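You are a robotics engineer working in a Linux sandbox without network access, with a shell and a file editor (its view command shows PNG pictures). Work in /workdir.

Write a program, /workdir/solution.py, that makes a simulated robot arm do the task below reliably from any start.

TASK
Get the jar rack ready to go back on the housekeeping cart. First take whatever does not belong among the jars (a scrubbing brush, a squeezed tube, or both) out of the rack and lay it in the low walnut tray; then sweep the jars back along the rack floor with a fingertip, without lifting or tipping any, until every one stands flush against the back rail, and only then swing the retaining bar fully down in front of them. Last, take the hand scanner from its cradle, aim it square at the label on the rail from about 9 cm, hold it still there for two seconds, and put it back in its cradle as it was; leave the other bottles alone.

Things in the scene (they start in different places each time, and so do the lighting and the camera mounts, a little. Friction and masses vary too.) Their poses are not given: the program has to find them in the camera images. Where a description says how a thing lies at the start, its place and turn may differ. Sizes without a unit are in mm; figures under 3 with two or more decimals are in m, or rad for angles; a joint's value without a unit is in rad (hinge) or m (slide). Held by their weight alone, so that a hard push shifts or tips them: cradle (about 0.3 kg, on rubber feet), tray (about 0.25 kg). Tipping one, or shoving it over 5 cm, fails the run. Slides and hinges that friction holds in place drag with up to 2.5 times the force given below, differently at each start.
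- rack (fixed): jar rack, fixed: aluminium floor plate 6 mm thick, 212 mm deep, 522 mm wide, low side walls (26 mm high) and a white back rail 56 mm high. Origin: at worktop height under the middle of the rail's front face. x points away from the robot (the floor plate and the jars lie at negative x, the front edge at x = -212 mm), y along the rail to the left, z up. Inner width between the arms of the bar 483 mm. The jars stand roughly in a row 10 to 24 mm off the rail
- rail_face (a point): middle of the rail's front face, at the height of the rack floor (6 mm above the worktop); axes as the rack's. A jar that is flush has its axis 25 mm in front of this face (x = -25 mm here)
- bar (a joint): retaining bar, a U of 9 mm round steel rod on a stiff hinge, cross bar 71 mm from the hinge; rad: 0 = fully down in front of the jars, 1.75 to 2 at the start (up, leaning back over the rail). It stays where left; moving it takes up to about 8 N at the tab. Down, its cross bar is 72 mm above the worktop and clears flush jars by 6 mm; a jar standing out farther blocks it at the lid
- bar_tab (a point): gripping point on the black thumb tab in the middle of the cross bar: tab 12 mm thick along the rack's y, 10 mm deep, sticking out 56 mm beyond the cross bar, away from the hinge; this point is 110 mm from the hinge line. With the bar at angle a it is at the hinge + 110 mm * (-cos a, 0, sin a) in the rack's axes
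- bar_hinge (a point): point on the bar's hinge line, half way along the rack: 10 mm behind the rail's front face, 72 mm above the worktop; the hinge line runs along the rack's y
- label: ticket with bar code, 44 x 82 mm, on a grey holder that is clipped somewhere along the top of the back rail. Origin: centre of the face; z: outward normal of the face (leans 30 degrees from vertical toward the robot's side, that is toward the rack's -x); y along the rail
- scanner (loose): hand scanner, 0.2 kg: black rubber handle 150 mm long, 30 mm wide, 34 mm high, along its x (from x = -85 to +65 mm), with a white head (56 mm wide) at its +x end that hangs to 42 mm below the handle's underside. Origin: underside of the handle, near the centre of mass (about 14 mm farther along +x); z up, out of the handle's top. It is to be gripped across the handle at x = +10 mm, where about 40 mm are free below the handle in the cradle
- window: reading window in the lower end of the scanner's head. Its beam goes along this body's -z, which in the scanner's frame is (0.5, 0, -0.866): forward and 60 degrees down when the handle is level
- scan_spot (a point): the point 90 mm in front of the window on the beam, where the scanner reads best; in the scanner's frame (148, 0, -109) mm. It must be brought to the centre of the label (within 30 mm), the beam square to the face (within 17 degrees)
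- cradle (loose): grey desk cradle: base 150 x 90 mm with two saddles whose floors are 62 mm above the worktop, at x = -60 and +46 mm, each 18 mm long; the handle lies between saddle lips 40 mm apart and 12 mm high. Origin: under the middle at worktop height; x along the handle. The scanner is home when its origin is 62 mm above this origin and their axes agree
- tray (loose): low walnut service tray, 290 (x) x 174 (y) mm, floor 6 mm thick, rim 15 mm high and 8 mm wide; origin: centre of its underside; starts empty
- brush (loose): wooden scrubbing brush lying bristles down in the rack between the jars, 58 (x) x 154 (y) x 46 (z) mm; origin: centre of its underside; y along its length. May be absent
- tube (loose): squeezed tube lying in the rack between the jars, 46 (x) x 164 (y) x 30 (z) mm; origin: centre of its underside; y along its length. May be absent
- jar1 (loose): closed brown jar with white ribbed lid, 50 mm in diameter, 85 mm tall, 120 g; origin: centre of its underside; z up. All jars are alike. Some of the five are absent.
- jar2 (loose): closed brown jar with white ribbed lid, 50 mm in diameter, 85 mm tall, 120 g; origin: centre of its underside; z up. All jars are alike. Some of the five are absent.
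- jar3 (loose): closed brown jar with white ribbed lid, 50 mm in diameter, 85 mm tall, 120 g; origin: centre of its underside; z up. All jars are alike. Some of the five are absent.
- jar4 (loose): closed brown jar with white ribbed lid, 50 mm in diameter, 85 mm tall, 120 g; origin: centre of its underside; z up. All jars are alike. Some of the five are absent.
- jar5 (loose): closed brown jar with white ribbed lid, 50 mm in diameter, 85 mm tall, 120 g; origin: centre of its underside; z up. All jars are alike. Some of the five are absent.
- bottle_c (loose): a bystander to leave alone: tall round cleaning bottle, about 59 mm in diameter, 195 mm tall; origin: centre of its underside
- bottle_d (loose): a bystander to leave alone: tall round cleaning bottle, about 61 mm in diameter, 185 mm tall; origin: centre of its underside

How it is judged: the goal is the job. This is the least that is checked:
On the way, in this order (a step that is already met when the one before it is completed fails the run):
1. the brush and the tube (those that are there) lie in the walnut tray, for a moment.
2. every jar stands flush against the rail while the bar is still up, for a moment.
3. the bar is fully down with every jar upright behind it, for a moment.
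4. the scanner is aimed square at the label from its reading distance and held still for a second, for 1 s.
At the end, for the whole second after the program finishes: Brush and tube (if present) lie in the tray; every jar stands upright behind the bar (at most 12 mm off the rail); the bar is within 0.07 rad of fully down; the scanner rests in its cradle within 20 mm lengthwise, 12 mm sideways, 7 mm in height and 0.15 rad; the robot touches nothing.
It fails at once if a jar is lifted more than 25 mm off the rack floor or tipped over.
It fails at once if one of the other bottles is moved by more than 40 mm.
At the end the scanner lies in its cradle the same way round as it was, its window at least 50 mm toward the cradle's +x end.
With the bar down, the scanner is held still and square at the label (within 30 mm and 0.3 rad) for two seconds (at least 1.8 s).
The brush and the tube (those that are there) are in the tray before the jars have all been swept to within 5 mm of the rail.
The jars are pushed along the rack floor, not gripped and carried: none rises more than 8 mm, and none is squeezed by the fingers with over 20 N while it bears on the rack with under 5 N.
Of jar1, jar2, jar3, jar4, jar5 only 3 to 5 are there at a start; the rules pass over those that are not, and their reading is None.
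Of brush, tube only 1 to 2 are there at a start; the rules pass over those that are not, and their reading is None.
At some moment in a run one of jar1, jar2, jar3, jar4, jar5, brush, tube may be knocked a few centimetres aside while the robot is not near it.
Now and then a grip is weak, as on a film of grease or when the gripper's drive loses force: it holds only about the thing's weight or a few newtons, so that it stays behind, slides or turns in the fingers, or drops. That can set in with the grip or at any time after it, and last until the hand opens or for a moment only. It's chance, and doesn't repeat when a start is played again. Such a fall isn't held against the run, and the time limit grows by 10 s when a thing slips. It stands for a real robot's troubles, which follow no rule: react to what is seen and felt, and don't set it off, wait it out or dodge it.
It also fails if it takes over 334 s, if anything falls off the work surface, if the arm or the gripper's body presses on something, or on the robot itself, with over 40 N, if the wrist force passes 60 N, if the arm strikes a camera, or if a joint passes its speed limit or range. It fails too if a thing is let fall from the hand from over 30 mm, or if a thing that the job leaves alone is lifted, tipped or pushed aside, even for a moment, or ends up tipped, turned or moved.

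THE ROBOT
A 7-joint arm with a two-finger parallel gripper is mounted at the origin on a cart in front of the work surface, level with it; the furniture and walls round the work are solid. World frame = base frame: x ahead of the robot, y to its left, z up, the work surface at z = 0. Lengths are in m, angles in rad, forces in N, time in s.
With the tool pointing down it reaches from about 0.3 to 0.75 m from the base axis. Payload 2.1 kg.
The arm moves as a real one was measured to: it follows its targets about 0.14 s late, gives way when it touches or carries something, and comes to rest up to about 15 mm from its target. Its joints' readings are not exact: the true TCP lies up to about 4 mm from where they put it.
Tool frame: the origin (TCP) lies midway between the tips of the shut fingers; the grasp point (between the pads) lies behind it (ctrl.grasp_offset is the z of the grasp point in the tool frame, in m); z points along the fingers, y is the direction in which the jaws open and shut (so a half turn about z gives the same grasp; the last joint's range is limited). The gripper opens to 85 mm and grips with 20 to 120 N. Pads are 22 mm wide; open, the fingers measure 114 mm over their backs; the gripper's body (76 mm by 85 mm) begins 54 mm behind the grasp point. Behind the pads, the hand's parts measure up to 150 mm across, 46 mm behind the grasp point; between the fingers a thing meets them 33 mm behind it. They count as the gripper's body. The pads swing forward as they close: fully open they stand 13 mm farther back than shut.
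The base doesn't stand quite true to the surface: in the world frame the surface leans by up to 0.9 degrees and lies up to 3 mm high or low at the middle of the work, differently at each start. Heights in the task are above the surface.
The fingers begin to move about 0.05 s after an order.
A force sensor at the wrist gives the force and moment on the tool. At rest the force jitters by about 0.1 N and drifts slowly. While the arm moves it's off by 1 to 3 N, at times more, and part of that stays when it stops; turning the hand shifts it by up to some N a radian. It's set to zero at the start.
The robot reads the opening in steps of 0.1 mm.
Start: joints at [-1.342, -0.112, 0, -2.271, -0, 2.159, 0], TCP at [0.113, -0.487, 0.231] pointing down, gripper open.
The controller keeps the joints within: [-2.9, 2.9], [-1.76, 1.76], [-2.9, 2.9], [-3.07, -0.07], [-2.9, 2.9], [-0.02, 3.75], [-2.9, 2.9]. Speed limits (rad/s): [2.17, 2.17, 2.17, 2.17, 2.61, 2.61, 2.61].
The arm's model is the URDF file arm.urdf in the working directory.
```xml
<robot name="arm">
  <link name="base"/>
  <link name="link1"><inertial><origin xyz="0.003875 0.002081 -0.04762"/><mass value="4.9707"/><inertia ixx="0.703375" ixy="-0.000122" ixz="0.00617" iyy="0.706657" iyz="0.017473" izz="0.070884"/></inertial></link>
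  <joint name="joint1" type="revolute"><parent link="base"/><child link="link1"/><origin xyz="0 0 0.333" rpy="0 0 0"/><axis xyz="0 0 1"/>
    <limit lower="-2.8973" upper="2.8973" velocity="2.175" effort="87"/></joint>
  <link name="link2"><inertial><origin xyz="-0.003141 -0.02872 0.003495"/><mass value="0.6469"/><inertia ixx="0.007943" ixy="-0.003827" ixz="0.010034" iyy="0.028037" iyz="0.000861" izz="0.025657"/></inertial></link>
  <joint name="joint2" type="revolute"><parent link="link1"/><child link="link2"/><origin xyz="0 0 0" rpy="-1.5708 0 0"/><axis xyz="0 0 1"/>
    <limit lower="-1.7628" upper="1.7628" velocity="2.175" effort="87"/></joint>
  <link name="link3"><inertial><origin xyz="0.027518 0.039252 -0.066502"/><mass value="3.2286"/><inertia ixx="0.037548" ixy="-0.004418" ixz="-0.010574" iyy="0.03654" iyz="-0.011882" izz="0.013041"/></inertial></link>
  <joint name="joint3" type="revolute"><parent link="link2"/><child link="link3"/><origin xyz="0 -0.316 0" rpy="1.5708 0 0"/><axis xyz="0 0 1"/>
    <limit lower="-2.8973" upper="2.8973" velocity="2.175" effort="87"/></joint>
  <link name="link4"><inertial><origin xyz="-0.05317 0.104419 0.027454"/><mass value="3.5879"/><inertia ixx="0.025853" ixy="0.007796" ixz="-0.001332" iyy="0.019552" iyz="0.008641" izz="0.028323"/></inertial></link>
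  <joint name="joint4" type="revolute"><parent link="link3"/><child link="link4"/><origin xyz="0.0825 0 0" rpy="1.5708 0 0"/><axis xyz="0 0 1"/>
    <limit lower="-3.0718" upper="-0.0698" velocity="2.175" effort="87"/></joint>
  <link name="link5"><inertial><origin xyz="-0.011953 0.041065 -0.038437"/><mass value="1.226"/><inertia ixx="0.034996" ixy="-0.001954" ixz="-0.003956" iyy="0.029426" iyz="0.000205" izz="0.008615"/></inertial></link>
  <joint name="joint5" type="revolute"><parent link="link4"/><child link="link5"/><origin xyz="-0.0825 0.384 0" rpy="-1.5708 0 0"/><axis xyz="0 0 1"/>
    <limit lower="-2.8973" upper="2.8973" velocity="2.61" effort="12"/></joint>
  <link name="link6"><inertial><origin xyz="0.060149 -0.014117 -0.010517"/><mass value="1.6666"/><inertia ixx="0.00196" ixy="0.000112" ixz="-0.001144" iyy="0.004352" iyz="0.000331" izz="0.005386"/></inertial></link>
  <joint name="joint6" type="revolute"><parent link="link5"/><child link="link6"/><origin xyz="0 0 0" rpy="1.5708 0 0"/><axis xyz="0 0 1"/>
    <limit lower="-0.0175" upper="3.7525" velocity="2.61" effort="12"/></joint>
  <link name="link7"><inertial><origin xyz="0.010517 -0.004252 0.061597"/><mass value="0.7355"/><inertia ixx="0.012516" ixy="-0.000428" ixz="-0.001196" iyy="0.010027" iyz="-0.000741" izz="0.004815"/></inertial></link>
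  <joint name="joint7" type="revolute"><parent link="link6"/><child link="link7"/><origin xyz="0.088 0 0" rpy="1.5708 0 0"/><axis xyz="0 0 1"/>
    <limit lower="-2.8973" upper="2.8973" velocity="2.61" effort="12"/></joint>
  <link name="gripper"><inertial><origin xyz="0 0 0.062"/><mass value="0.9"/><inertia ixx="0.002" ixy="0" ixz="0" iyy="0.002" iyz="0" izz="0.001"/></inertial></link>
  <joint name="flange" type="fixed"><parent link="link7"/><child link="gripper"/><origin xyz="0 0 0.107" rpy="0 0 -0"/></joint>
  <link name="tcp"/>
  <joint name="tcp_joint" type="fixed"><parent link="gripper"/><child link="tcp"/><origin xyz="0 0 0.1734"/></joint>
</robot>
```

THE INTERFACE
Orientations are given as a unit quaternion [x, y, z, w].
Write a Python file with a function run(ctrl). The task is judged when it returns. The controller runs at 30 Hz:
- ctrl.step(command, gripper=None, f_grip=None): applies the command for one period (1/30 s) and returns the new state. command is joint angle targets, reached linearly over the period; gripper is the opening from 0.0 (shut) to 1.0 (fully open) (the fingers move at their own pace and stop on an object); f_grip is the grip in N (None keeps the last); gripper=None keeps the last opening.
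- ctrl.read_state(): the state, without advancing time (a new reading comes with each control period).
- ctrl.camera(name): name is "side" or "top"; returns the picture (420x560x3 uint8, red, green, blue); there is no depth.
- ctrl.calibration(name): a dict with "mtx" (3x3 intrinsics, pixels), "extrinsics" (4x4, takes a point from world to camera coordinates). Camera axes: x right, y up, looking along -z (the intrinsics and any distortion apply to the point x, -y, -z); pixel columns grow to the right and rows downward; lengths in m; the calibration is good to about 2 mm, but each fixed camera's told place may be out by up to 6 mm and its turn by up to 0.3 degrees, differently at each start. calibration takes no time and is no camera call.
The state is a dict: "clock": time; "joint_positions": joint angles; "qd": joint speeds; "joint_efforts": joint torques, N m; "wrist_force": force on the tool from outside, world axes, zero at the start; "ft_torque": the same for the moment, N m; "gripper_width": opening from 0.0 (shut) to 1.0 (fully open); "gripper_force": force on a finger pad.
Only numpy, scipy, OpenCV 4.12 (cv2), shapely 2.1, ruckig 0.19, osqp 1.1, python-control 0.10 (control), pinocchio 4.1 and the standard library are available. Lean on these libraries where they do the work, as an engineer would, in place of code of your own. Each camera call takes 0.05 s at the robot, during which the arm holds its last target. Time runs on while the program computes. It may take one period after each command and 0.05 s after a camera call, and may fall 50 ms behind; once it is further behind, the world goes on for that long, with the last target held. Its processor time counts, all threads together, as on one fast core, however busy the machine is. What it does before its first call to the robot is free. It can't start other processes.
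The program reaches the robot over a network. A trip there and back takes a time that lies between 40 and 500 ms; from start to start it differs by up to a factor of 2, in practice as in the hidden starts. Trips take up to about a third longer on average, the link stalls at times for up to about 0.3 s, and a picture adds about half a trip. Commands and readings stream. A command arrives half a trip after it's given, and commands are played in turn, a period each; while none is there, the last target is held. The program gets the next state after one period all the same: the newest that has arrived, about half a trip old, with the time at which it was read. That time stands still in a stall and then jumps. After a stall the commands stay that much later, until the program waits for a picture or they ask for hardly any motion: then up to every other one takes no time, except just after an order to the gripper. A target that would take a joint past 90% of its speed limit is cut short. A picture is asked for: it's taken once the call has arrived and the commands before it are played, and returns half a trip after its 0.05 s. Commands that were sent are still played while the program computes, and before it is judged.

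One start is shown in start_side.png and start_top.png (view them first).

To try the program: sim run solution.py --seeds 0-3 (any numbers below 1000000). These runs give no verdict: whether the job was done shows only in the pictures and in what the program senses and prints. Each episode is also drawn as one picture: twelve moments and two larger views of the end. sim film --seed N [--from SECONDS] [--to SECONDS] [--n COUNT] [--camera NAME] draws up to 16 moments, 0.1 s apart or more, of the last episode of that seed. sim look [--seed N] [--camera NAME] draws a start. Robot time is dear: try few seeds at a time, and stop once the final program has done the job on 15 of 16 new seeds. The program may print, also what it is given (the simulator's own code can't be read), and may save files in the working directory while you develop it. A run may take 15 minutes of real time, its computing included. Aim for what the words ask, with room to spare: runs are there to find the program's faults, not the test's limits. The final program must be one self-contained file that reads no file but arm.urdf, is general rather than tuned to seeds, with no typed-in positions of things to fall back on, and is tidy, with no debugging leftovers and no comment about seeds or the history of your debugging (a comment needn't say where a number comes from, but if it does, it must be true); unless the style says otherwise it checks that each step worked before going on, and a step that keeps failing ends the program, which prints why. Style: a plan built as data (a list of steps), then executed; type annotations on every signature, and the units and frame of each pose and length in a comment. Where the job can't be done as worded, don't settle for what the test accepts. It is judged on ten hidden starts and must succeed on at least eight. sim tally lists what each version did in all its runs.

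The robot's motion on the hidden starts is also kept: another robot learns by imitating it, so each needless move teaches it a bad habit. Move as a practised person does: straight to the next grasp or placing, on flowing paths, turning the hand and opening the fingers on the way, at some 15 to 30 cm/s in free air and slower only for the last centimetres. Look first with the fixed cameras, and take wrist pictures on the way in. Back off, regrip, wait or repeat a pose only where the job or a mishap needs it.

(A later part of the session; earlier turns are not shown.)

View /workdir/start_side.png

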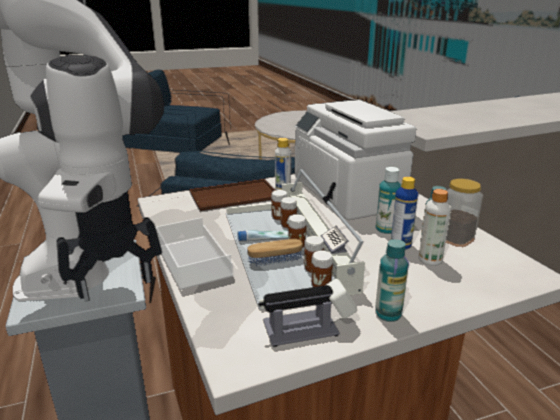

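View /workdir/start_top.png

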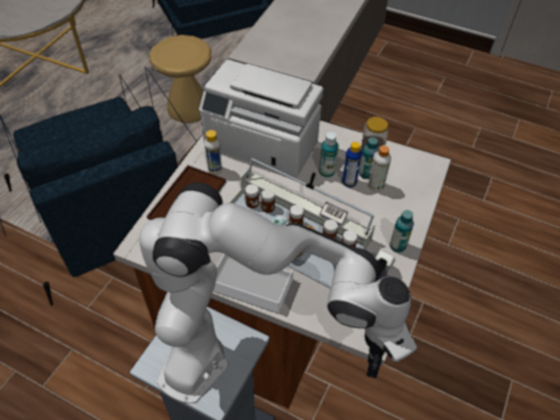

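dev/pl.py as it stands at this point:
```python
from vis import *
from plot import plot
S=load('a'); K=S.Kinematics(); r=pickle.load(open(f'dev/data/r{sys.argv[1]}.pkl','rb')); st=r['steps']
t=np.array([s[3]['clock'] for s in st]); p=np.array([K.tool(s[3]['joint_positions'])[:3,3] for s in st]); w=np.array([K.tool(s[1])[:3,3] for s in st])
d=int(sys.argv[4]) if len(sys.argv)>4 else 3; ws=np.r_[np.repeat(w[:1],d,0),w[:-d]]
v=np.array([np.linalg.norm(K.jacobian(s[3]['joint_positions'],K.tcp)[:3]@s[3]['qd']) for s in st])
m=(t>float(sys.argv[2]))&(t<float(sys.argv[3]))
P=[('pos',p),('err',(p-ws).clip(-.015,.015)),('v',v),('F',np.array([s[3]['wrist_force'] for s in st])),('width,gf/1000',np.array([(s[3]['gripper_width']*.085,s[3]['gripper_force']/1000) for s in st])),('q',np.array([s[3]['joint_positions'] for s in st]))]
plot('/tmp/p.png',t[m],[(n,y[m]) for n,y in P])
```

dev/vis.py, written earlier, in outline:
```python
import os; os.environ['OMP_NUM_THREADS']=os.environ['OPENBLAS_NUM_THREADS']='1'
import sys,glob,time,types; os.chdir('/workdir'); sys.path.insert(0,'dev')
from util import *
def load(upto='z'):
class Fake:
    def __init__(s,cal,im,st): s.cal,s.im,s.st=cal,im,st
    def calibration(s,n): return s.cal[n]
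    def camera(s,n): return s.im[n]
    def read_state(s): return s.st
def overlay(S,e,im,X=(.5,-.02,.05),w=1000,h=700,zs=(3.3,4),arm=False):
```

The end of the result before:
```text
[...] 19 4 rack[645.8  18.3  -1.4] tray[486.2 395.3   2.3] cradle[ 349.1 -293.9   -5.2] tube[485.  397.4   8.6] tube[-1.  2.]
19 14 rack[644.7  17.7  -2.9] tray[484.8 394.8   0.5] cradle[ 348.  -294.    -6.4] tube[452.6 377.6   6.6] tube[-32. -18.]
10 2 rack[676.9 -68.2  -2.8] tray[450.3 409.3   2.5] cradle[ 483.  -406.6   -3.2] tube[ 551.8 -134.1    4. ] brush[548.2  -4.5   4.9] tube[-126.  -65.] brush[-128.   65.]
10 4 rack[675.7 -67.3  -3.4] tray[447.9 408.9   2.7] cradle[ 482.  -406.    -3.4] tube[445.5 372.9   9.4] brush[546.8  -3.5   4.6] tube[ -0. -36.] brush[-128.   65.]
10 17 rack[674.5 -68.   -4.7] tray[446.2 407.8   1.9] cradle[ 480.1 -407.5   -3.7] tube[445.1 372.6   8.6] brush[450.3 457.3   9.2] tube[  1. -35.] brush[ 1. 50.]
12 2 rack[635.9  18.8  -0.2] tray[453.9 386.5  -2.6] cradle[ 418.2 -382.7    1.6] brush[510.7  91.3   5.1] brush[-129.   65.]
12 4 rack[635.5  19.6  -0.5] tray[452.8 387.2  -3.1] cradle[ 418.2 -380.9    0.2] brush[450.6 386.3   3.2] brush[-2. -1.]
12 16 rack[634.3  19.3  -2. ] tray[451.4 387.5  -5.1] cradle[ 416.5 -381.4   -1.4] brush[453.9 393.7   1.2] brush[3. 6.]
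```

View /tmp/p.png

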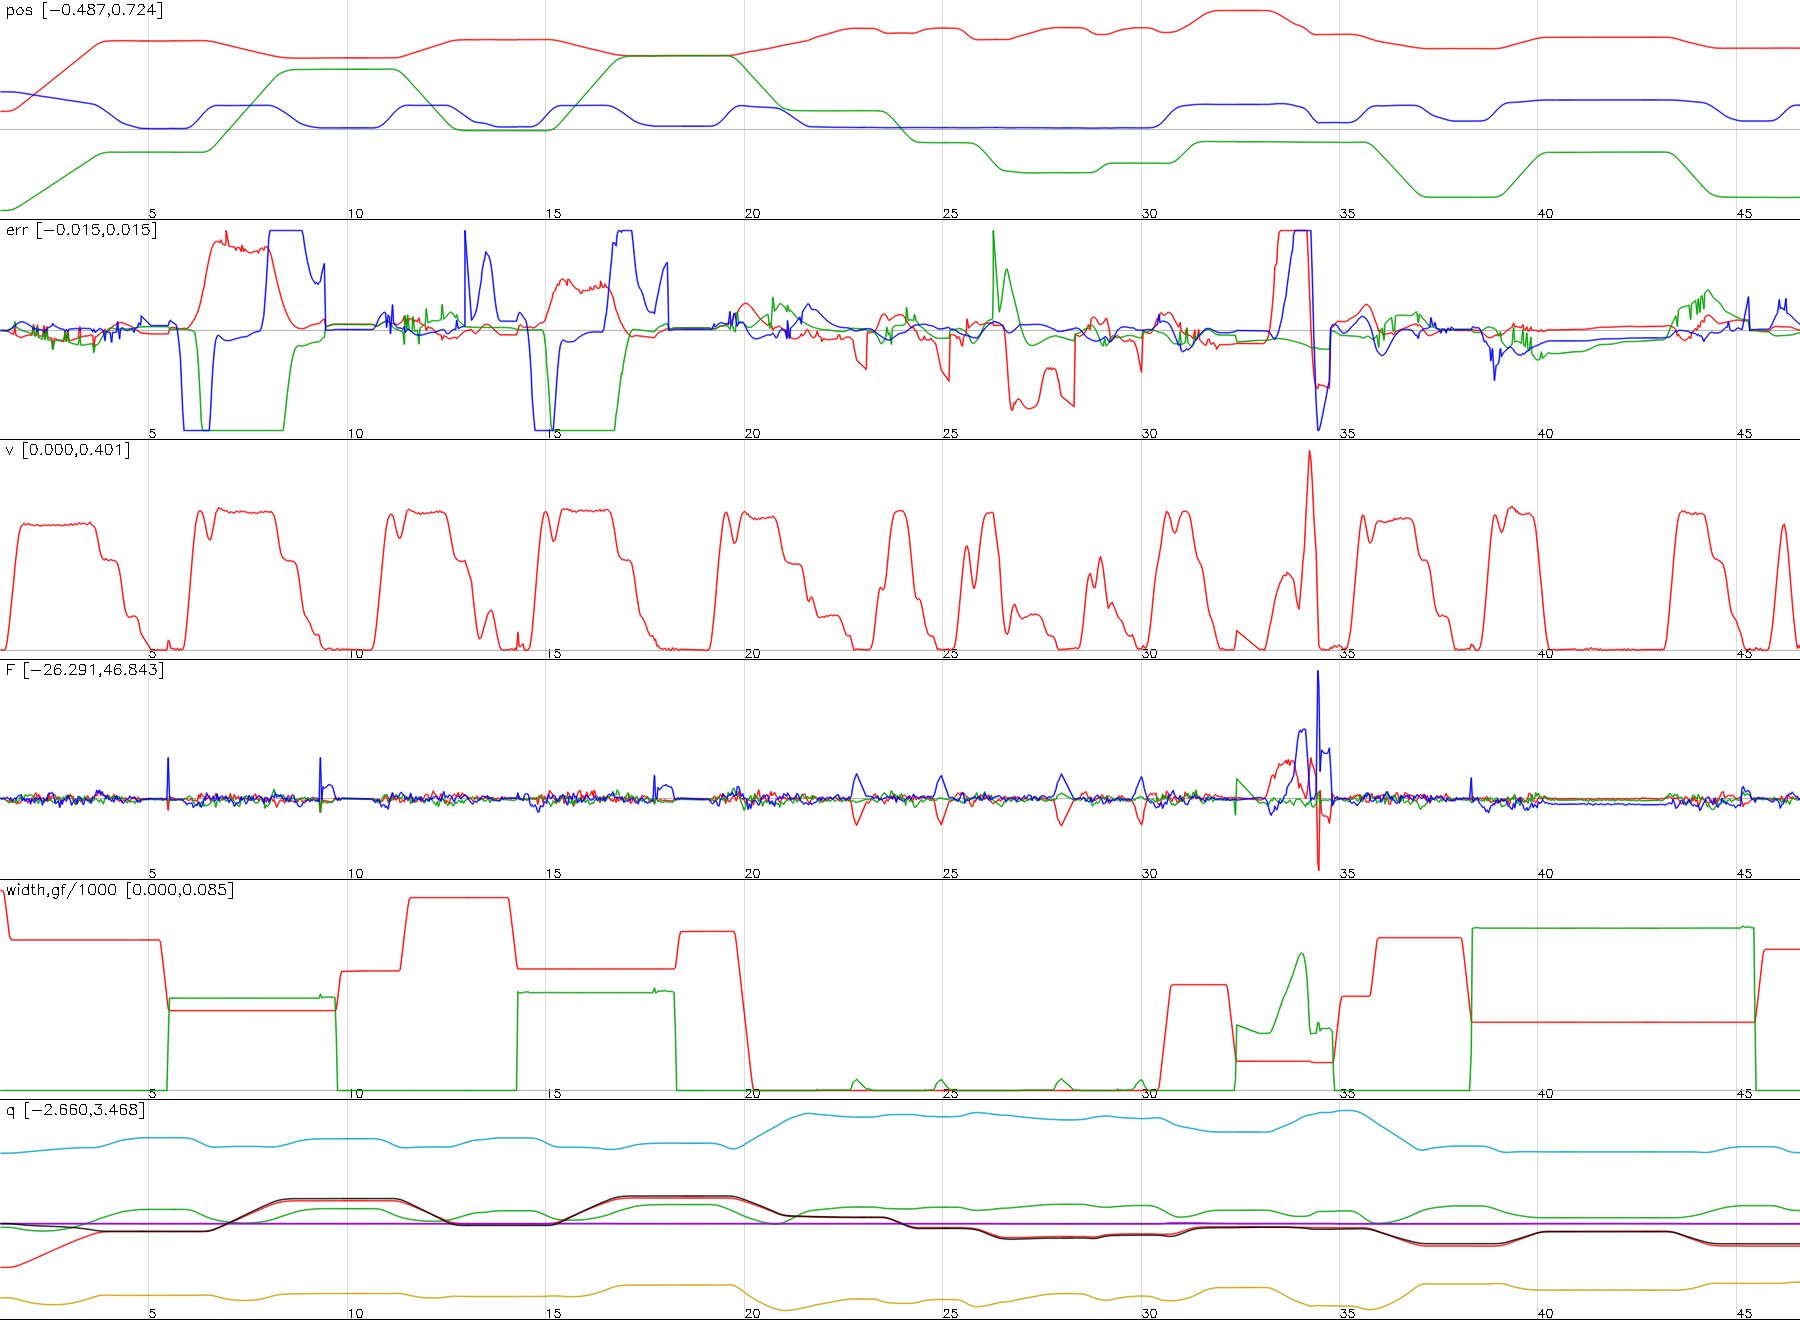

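```bash
cd /workdir/dev; python pl.py 10 32 36; python - <<'E'
from vis import *
S=load('a'); K=S.Kinematics()
r=pickle.load(open('dev/data/r10.pkl','rb')); st=r['steps']
t=np.array([s[3]['clock'] for s in st]); d=np.diff(t)
print([(float(round(t[i],2)),float(round(d[i],3))) for i in range(len(d)) if d[i]>.05 or d[i]<.01])
for s in (10,19,12,23,0):
  r=pickle.load(open(f'dev/data/r{s}.pkl','rb')); st=r['steps']; H=r['scenes'][-1][2]['rack'][0]@S.pose(S.HINGE); print(s)
  on=[i for i,x in enumerate(st) if x[2]==0 and .1<x[3]['gripper_width']<.17 and x[3]['gripper_force']>5]; on=[i for i in on if i>on[-1]-110]
  if s in (10,19,23):
   for i in on[::3]:
    o=[]
    for q in (st[i][1],st[i][3]['joint_positions']):
        x,y,z=S.apply(S.inverse(H)@K.tool(q),(0,0,-.0187)); o+=[np.arctan2(z,-x),np.hypot(x,z)*1e3]
    a=o[2]; F=H[:3,:3].T@st[i][3]['wrist_force']
    print('  %.2f ref %.2f meas %.2f r %.0f Ft %.1f Fr %.1f gf %.0f'%(st[i][3]['clock'],o[0],a,o[3],F@(np.sin(a),0,np.cos(a)),F@(-np.cos(a),0,np.sin(a)),st[i][3]['gripper_force']),st[i][3]['ft_torque'].round(1))
E
```

```text
[(4.8, 0.0), (4.8, 0.0), (4.8, 0.0), (4.8, 0.0), (4.8, 0.0), (4.8, 0.0), (4.8, 0.25), (5.54, 0.0), (5.54, 0.0), (5.54, 0.0), (5.54, 0.142), (6.94, 0.0), (6.94, 0.075), (9.85, 0.675), (11.08, 0.05), (12.96, 0.0), (12.96, 0.0), (12.96, 0.0), (12.96, 0.0), (12.96, 0.167), (16.38, 0.05), (17.95, 0.05), (18.39, 0.6), (22.82, 0.242), (24.96, 0.192), (26.27, 0.0), (26.27, 0.0), (26.27, 0.0), (26.27, 0.15), (27.98, 0.317), (31.89, 0.0), (31.89, 0.075), (32.4, 0.567), (40.5, 0.425), (42.59, 0.433)]
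10
  32.40 ref 1.85 meas 1.84 r 110 Ft 0.6 Fr -0.5 gf 28 [3.3 0.9 1. ]
  33.03 ref 1.85 meas 1.84 r 110 Ft -0.4 Fr 0.0 gf 24 [ 0.4  1.  -0.1]
  33.13 ref 1.81 meas 1.84 r 110 Ft 0.8 Fr -0.1 gf 24 [ 0.4  0.7 -0.2]
  33.23 ref 1.69 meas 1.81 r 110 Ft 6.4 Fr -3.5 gf 24 [ 0.5 -0.4 -0.3]
  33.33 ref 1.53 meas 1.74 r 110 Ft 9.1 Fr -3.0 gf 28 [ 0.7 -1.4 -0.3]
  33.43 ref 1.36 meas 1.64 r 109 Ft 11.1 Fr -2.2 gf 32 [ 0.9 -2.1 -0.2]
  33.54 ref 1.20 meas 1.50 r 110 Ft 12.4 Fr -1.5 gf 38 [ 1.1 -2.9 -0.2]
  33.64 ref 1.03 meas 1.36 r 110 Ft 14.0 Fr -1.4 gf 42 [ 1.2 -3.7 -0. ]
  33.73 ref 0.87 meas 1.23 r 110 Ft 13.3 Fr 1.6 gf 46 [ 1.3 -3.9  0.1]
  33.83 ref 0.70 meas 1.10 r 110 Ft 16.0 Fr 1.5 gf 51 [ 1.4 -4.6  0.3]
  33.93 ref 0.54 meas 0.98 r 110 Ft 18.0 Fr 13.9 gf 56 [ 1.4 -5.   0.4]
  34.03 ref 0.37 meas 0.89 r 110 Ft 18.2 Fr 16.6 gf 58 [ 1.2 -4.8  0.6]
  34.13 ref 0.22 meas 0.72 r 111 Ft 18.9 Fr 17.0 gf 53 [ 0.9 -3.6  0.6]
  34.23 ref 0.12 meas 0.43 r 112 Ft 8.2 Fr -7.5 gf 27 [-0.  -2.5  0.2]
  34.34 ref 0.08 meas 0.11 r 116 Ft 1.0 Fr -11.2 gf 24 [-0.4 -2.1 -0.1]
  34.44 ref 0.05 meas -0.07 r 117 Ft 47.9 Fr 20.7 gf 29 [-0.3  0.3 -0.2]
  34.53 ref 0.02 meas -0.07 r 116 Ft 18.0 Fr 4.4 gf 26 [-0.1  0.  -0.1]
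  34.63 ref -0.00 meas -0.07 r 116 Ft 16.9 Fr 5.5 gf 26 [-0.1  0.4 -0.1]
19
  22.49 ref 1.87 meas 1.85 r 110 Ft -3.3 Fr 1.5 gf 19 [-3.1  1.3 -1. ]
  22.96 ref 1.86 meas 1.85 r 110 Ft -0.3 Fr -0.1 gf 24 [-0.4  0.9  0.2]
  23.06 ref 1.82 meas 1.85 r 110 Ft 3.4 Fr -1.1 gf 24 [-0.4  0.5  0.2]
  23.16 ref 1.70 meas 1.81 r 110 Ft 10.5 Fr -3.5 gf 24 [-0.6 -0.9  0.4]
  23.25 ref 1.54 meas 1.74 r 110 Ft 11.1 Fr -1.4 gf 27 [-0.9 -1.6  0.3]
  23.35 ref 1.38 meas 1.63 r 110 Ft 12.4 Fr -1.1 gf 31 [-1.1 -2.3  0.3]
  23.46 ref 1.21 meas 1.48 r 110 Ft 13.9 Fr -0.1 gf 35 [-1.2 -2.8  0.2]
  23.55 ref 1.05 meas 1.34 r 110 Ft 13.3 Fr -2.7 gf 39 [-1.4 -3.4  0.1]
  23.66 ref 0.88 meas 1.17 r 110 Ft 13.3 Fr -0.3 gf 44 [-1.5 -3.9 -0.1]
  23.76 ref 0.72 meas 1.04 r 111 Ft 15.6 Fr 8.9 gf 49 [-1.7 -4.3 -0.3]
  23.85 ref 0.55 meas 0.96 r 111 Ft 17.1 Fr 11.3 gf 54 [-1.8 -4.8 -0.5]
  23.96 ref 0.39 meas 0.83 r 111 Ft 19.1 Fr 17.5 gf 56 [-1.7 -4.4 -0.5]
  24.05 ref 0.23 meas 0.65 r 112 Ft 16.4 Fr 12.4 gf 51 [-1.2 -3.2 -0.5]
  24.16 ref 0.13 meas 0.33 r 114 Ft 3.9 Fr -16.1 gf 26 [-0.2 -2.4 -0.1]
  24.26 ref 0.09 meas 0.07 r 116 Ft 1.7 Fr -8.4 gf 24 [ 0.1 -1.6  0.2]
  24.35 ref 0.06 meas -0.06 r 117 Ft 32.7 Fr 15.1 gf 29 [0.3 0.  0.3]
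  24.46 ref 0.03 meas -0.07 r 116 Ft 18.3 Fr 8.1 gf 27 [0.  0.7 0.2]
  24.56 ref 0.00 meas -0.07 r 116 Ft 18.3 Fr 7.8 gf 27 [0.1 0.7 0.2]
12
23
  24.80 ref 1.81 meas 1.80 r 110 Ft -3.6 Fr 1.5 gf 26 [-1.5  1.1 -0.1]
  25.28 ref 1.81 meas 1.80 r 110 Ft -1.2 Fr 0.2 gf 24 [-0.6  1.   0.2]
  25.39 ref 1.77 meas 1.80 r 110 Ft 2.4 Fr -1.2 gf 24 [-0.5  0.4  0.3]
  25.48 ref 1.65 meas 1.76 r 110 Ft 8.4 Fr -3.8 gf 25 [-0.8 -0.8  0.3]
  25.58 ref 1.49 meas 1.68 r 110 Ft 9.2 Fr -4.1 gf 27 [-1.  -1.6  0.3]
  25.68 ref 1.32 meas 1.56 r 109 Ft 9.3 Fr -0.3 gf 30 [-1.2 -2.   0.2]
  25.78 ref 1.16 meas 1.42 r 109 Ft 8.4 Fr -0.0 gf 32 [-1.2 -2.3  0.2]
  25.89 ref 0.99 meas 1.25 r 109 Ft 10.5 Fr -0.9 gf 34 [-1.2 -2.7  0. ]
  25.98 ref 0.83 meas 1.11 r 110 Ft 8.8 Fr 1.7 gf 35 [-1.2 -2.6 -0.1]
  26.08 ref 0.67 meas 0.97 r 110 Ft 9.3 Fr 13.8 gf 37 [-1.2 -2.7 -0.2]
  26.19 ref 0.50 meas 0.83 r 110 Ft 11.2 Fr 11.5 gf 37 [-1.1 -2.5 -0.3]
  26.29 ref 0.34 meas 0.64 r 110 Ft 11.8 Fr 8.4 gf 32 [-0.7 -1.7 -0.2]
  26.39 ref 0.19 meas 0.39 r 111 Ft 5.8 Fr -3.5 gf 24 [-0.3 -1.2 -0.1]
  26.48 ref 0.11 meas 0.17 r 112 Ft 3.3 Fr -4.0 gf 24 [ 0.1 -0.7  0.2]
  26.59 ref 0.08 meas 0.02 r 113 Ft 2.4 Fr -0.7 gf 24 [ 0.1 -0.1  0.2]
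  26.68 ref 0.05 meas -0.04 r 114 Ft 2.7 Fr 0.3 gf 24 [-0.1  0.2  0.1]
  26.78 ref 0.02 meas -0.05 r 114 Ft 10.8 Fr 6.1 gf 25 [-0.2  0.8  0.1]
  26.88 ref -0.01 meas -0.05 r 114 Ft 11.5 Fr 8.7 gf 25 [-0.2  1.3  0. ]
  26.99 ref -0.05 meas -0.05 r 114 Ft 14.0 Fr 10.3 gf 26 [-0.2  1.3  0. ]
0
```

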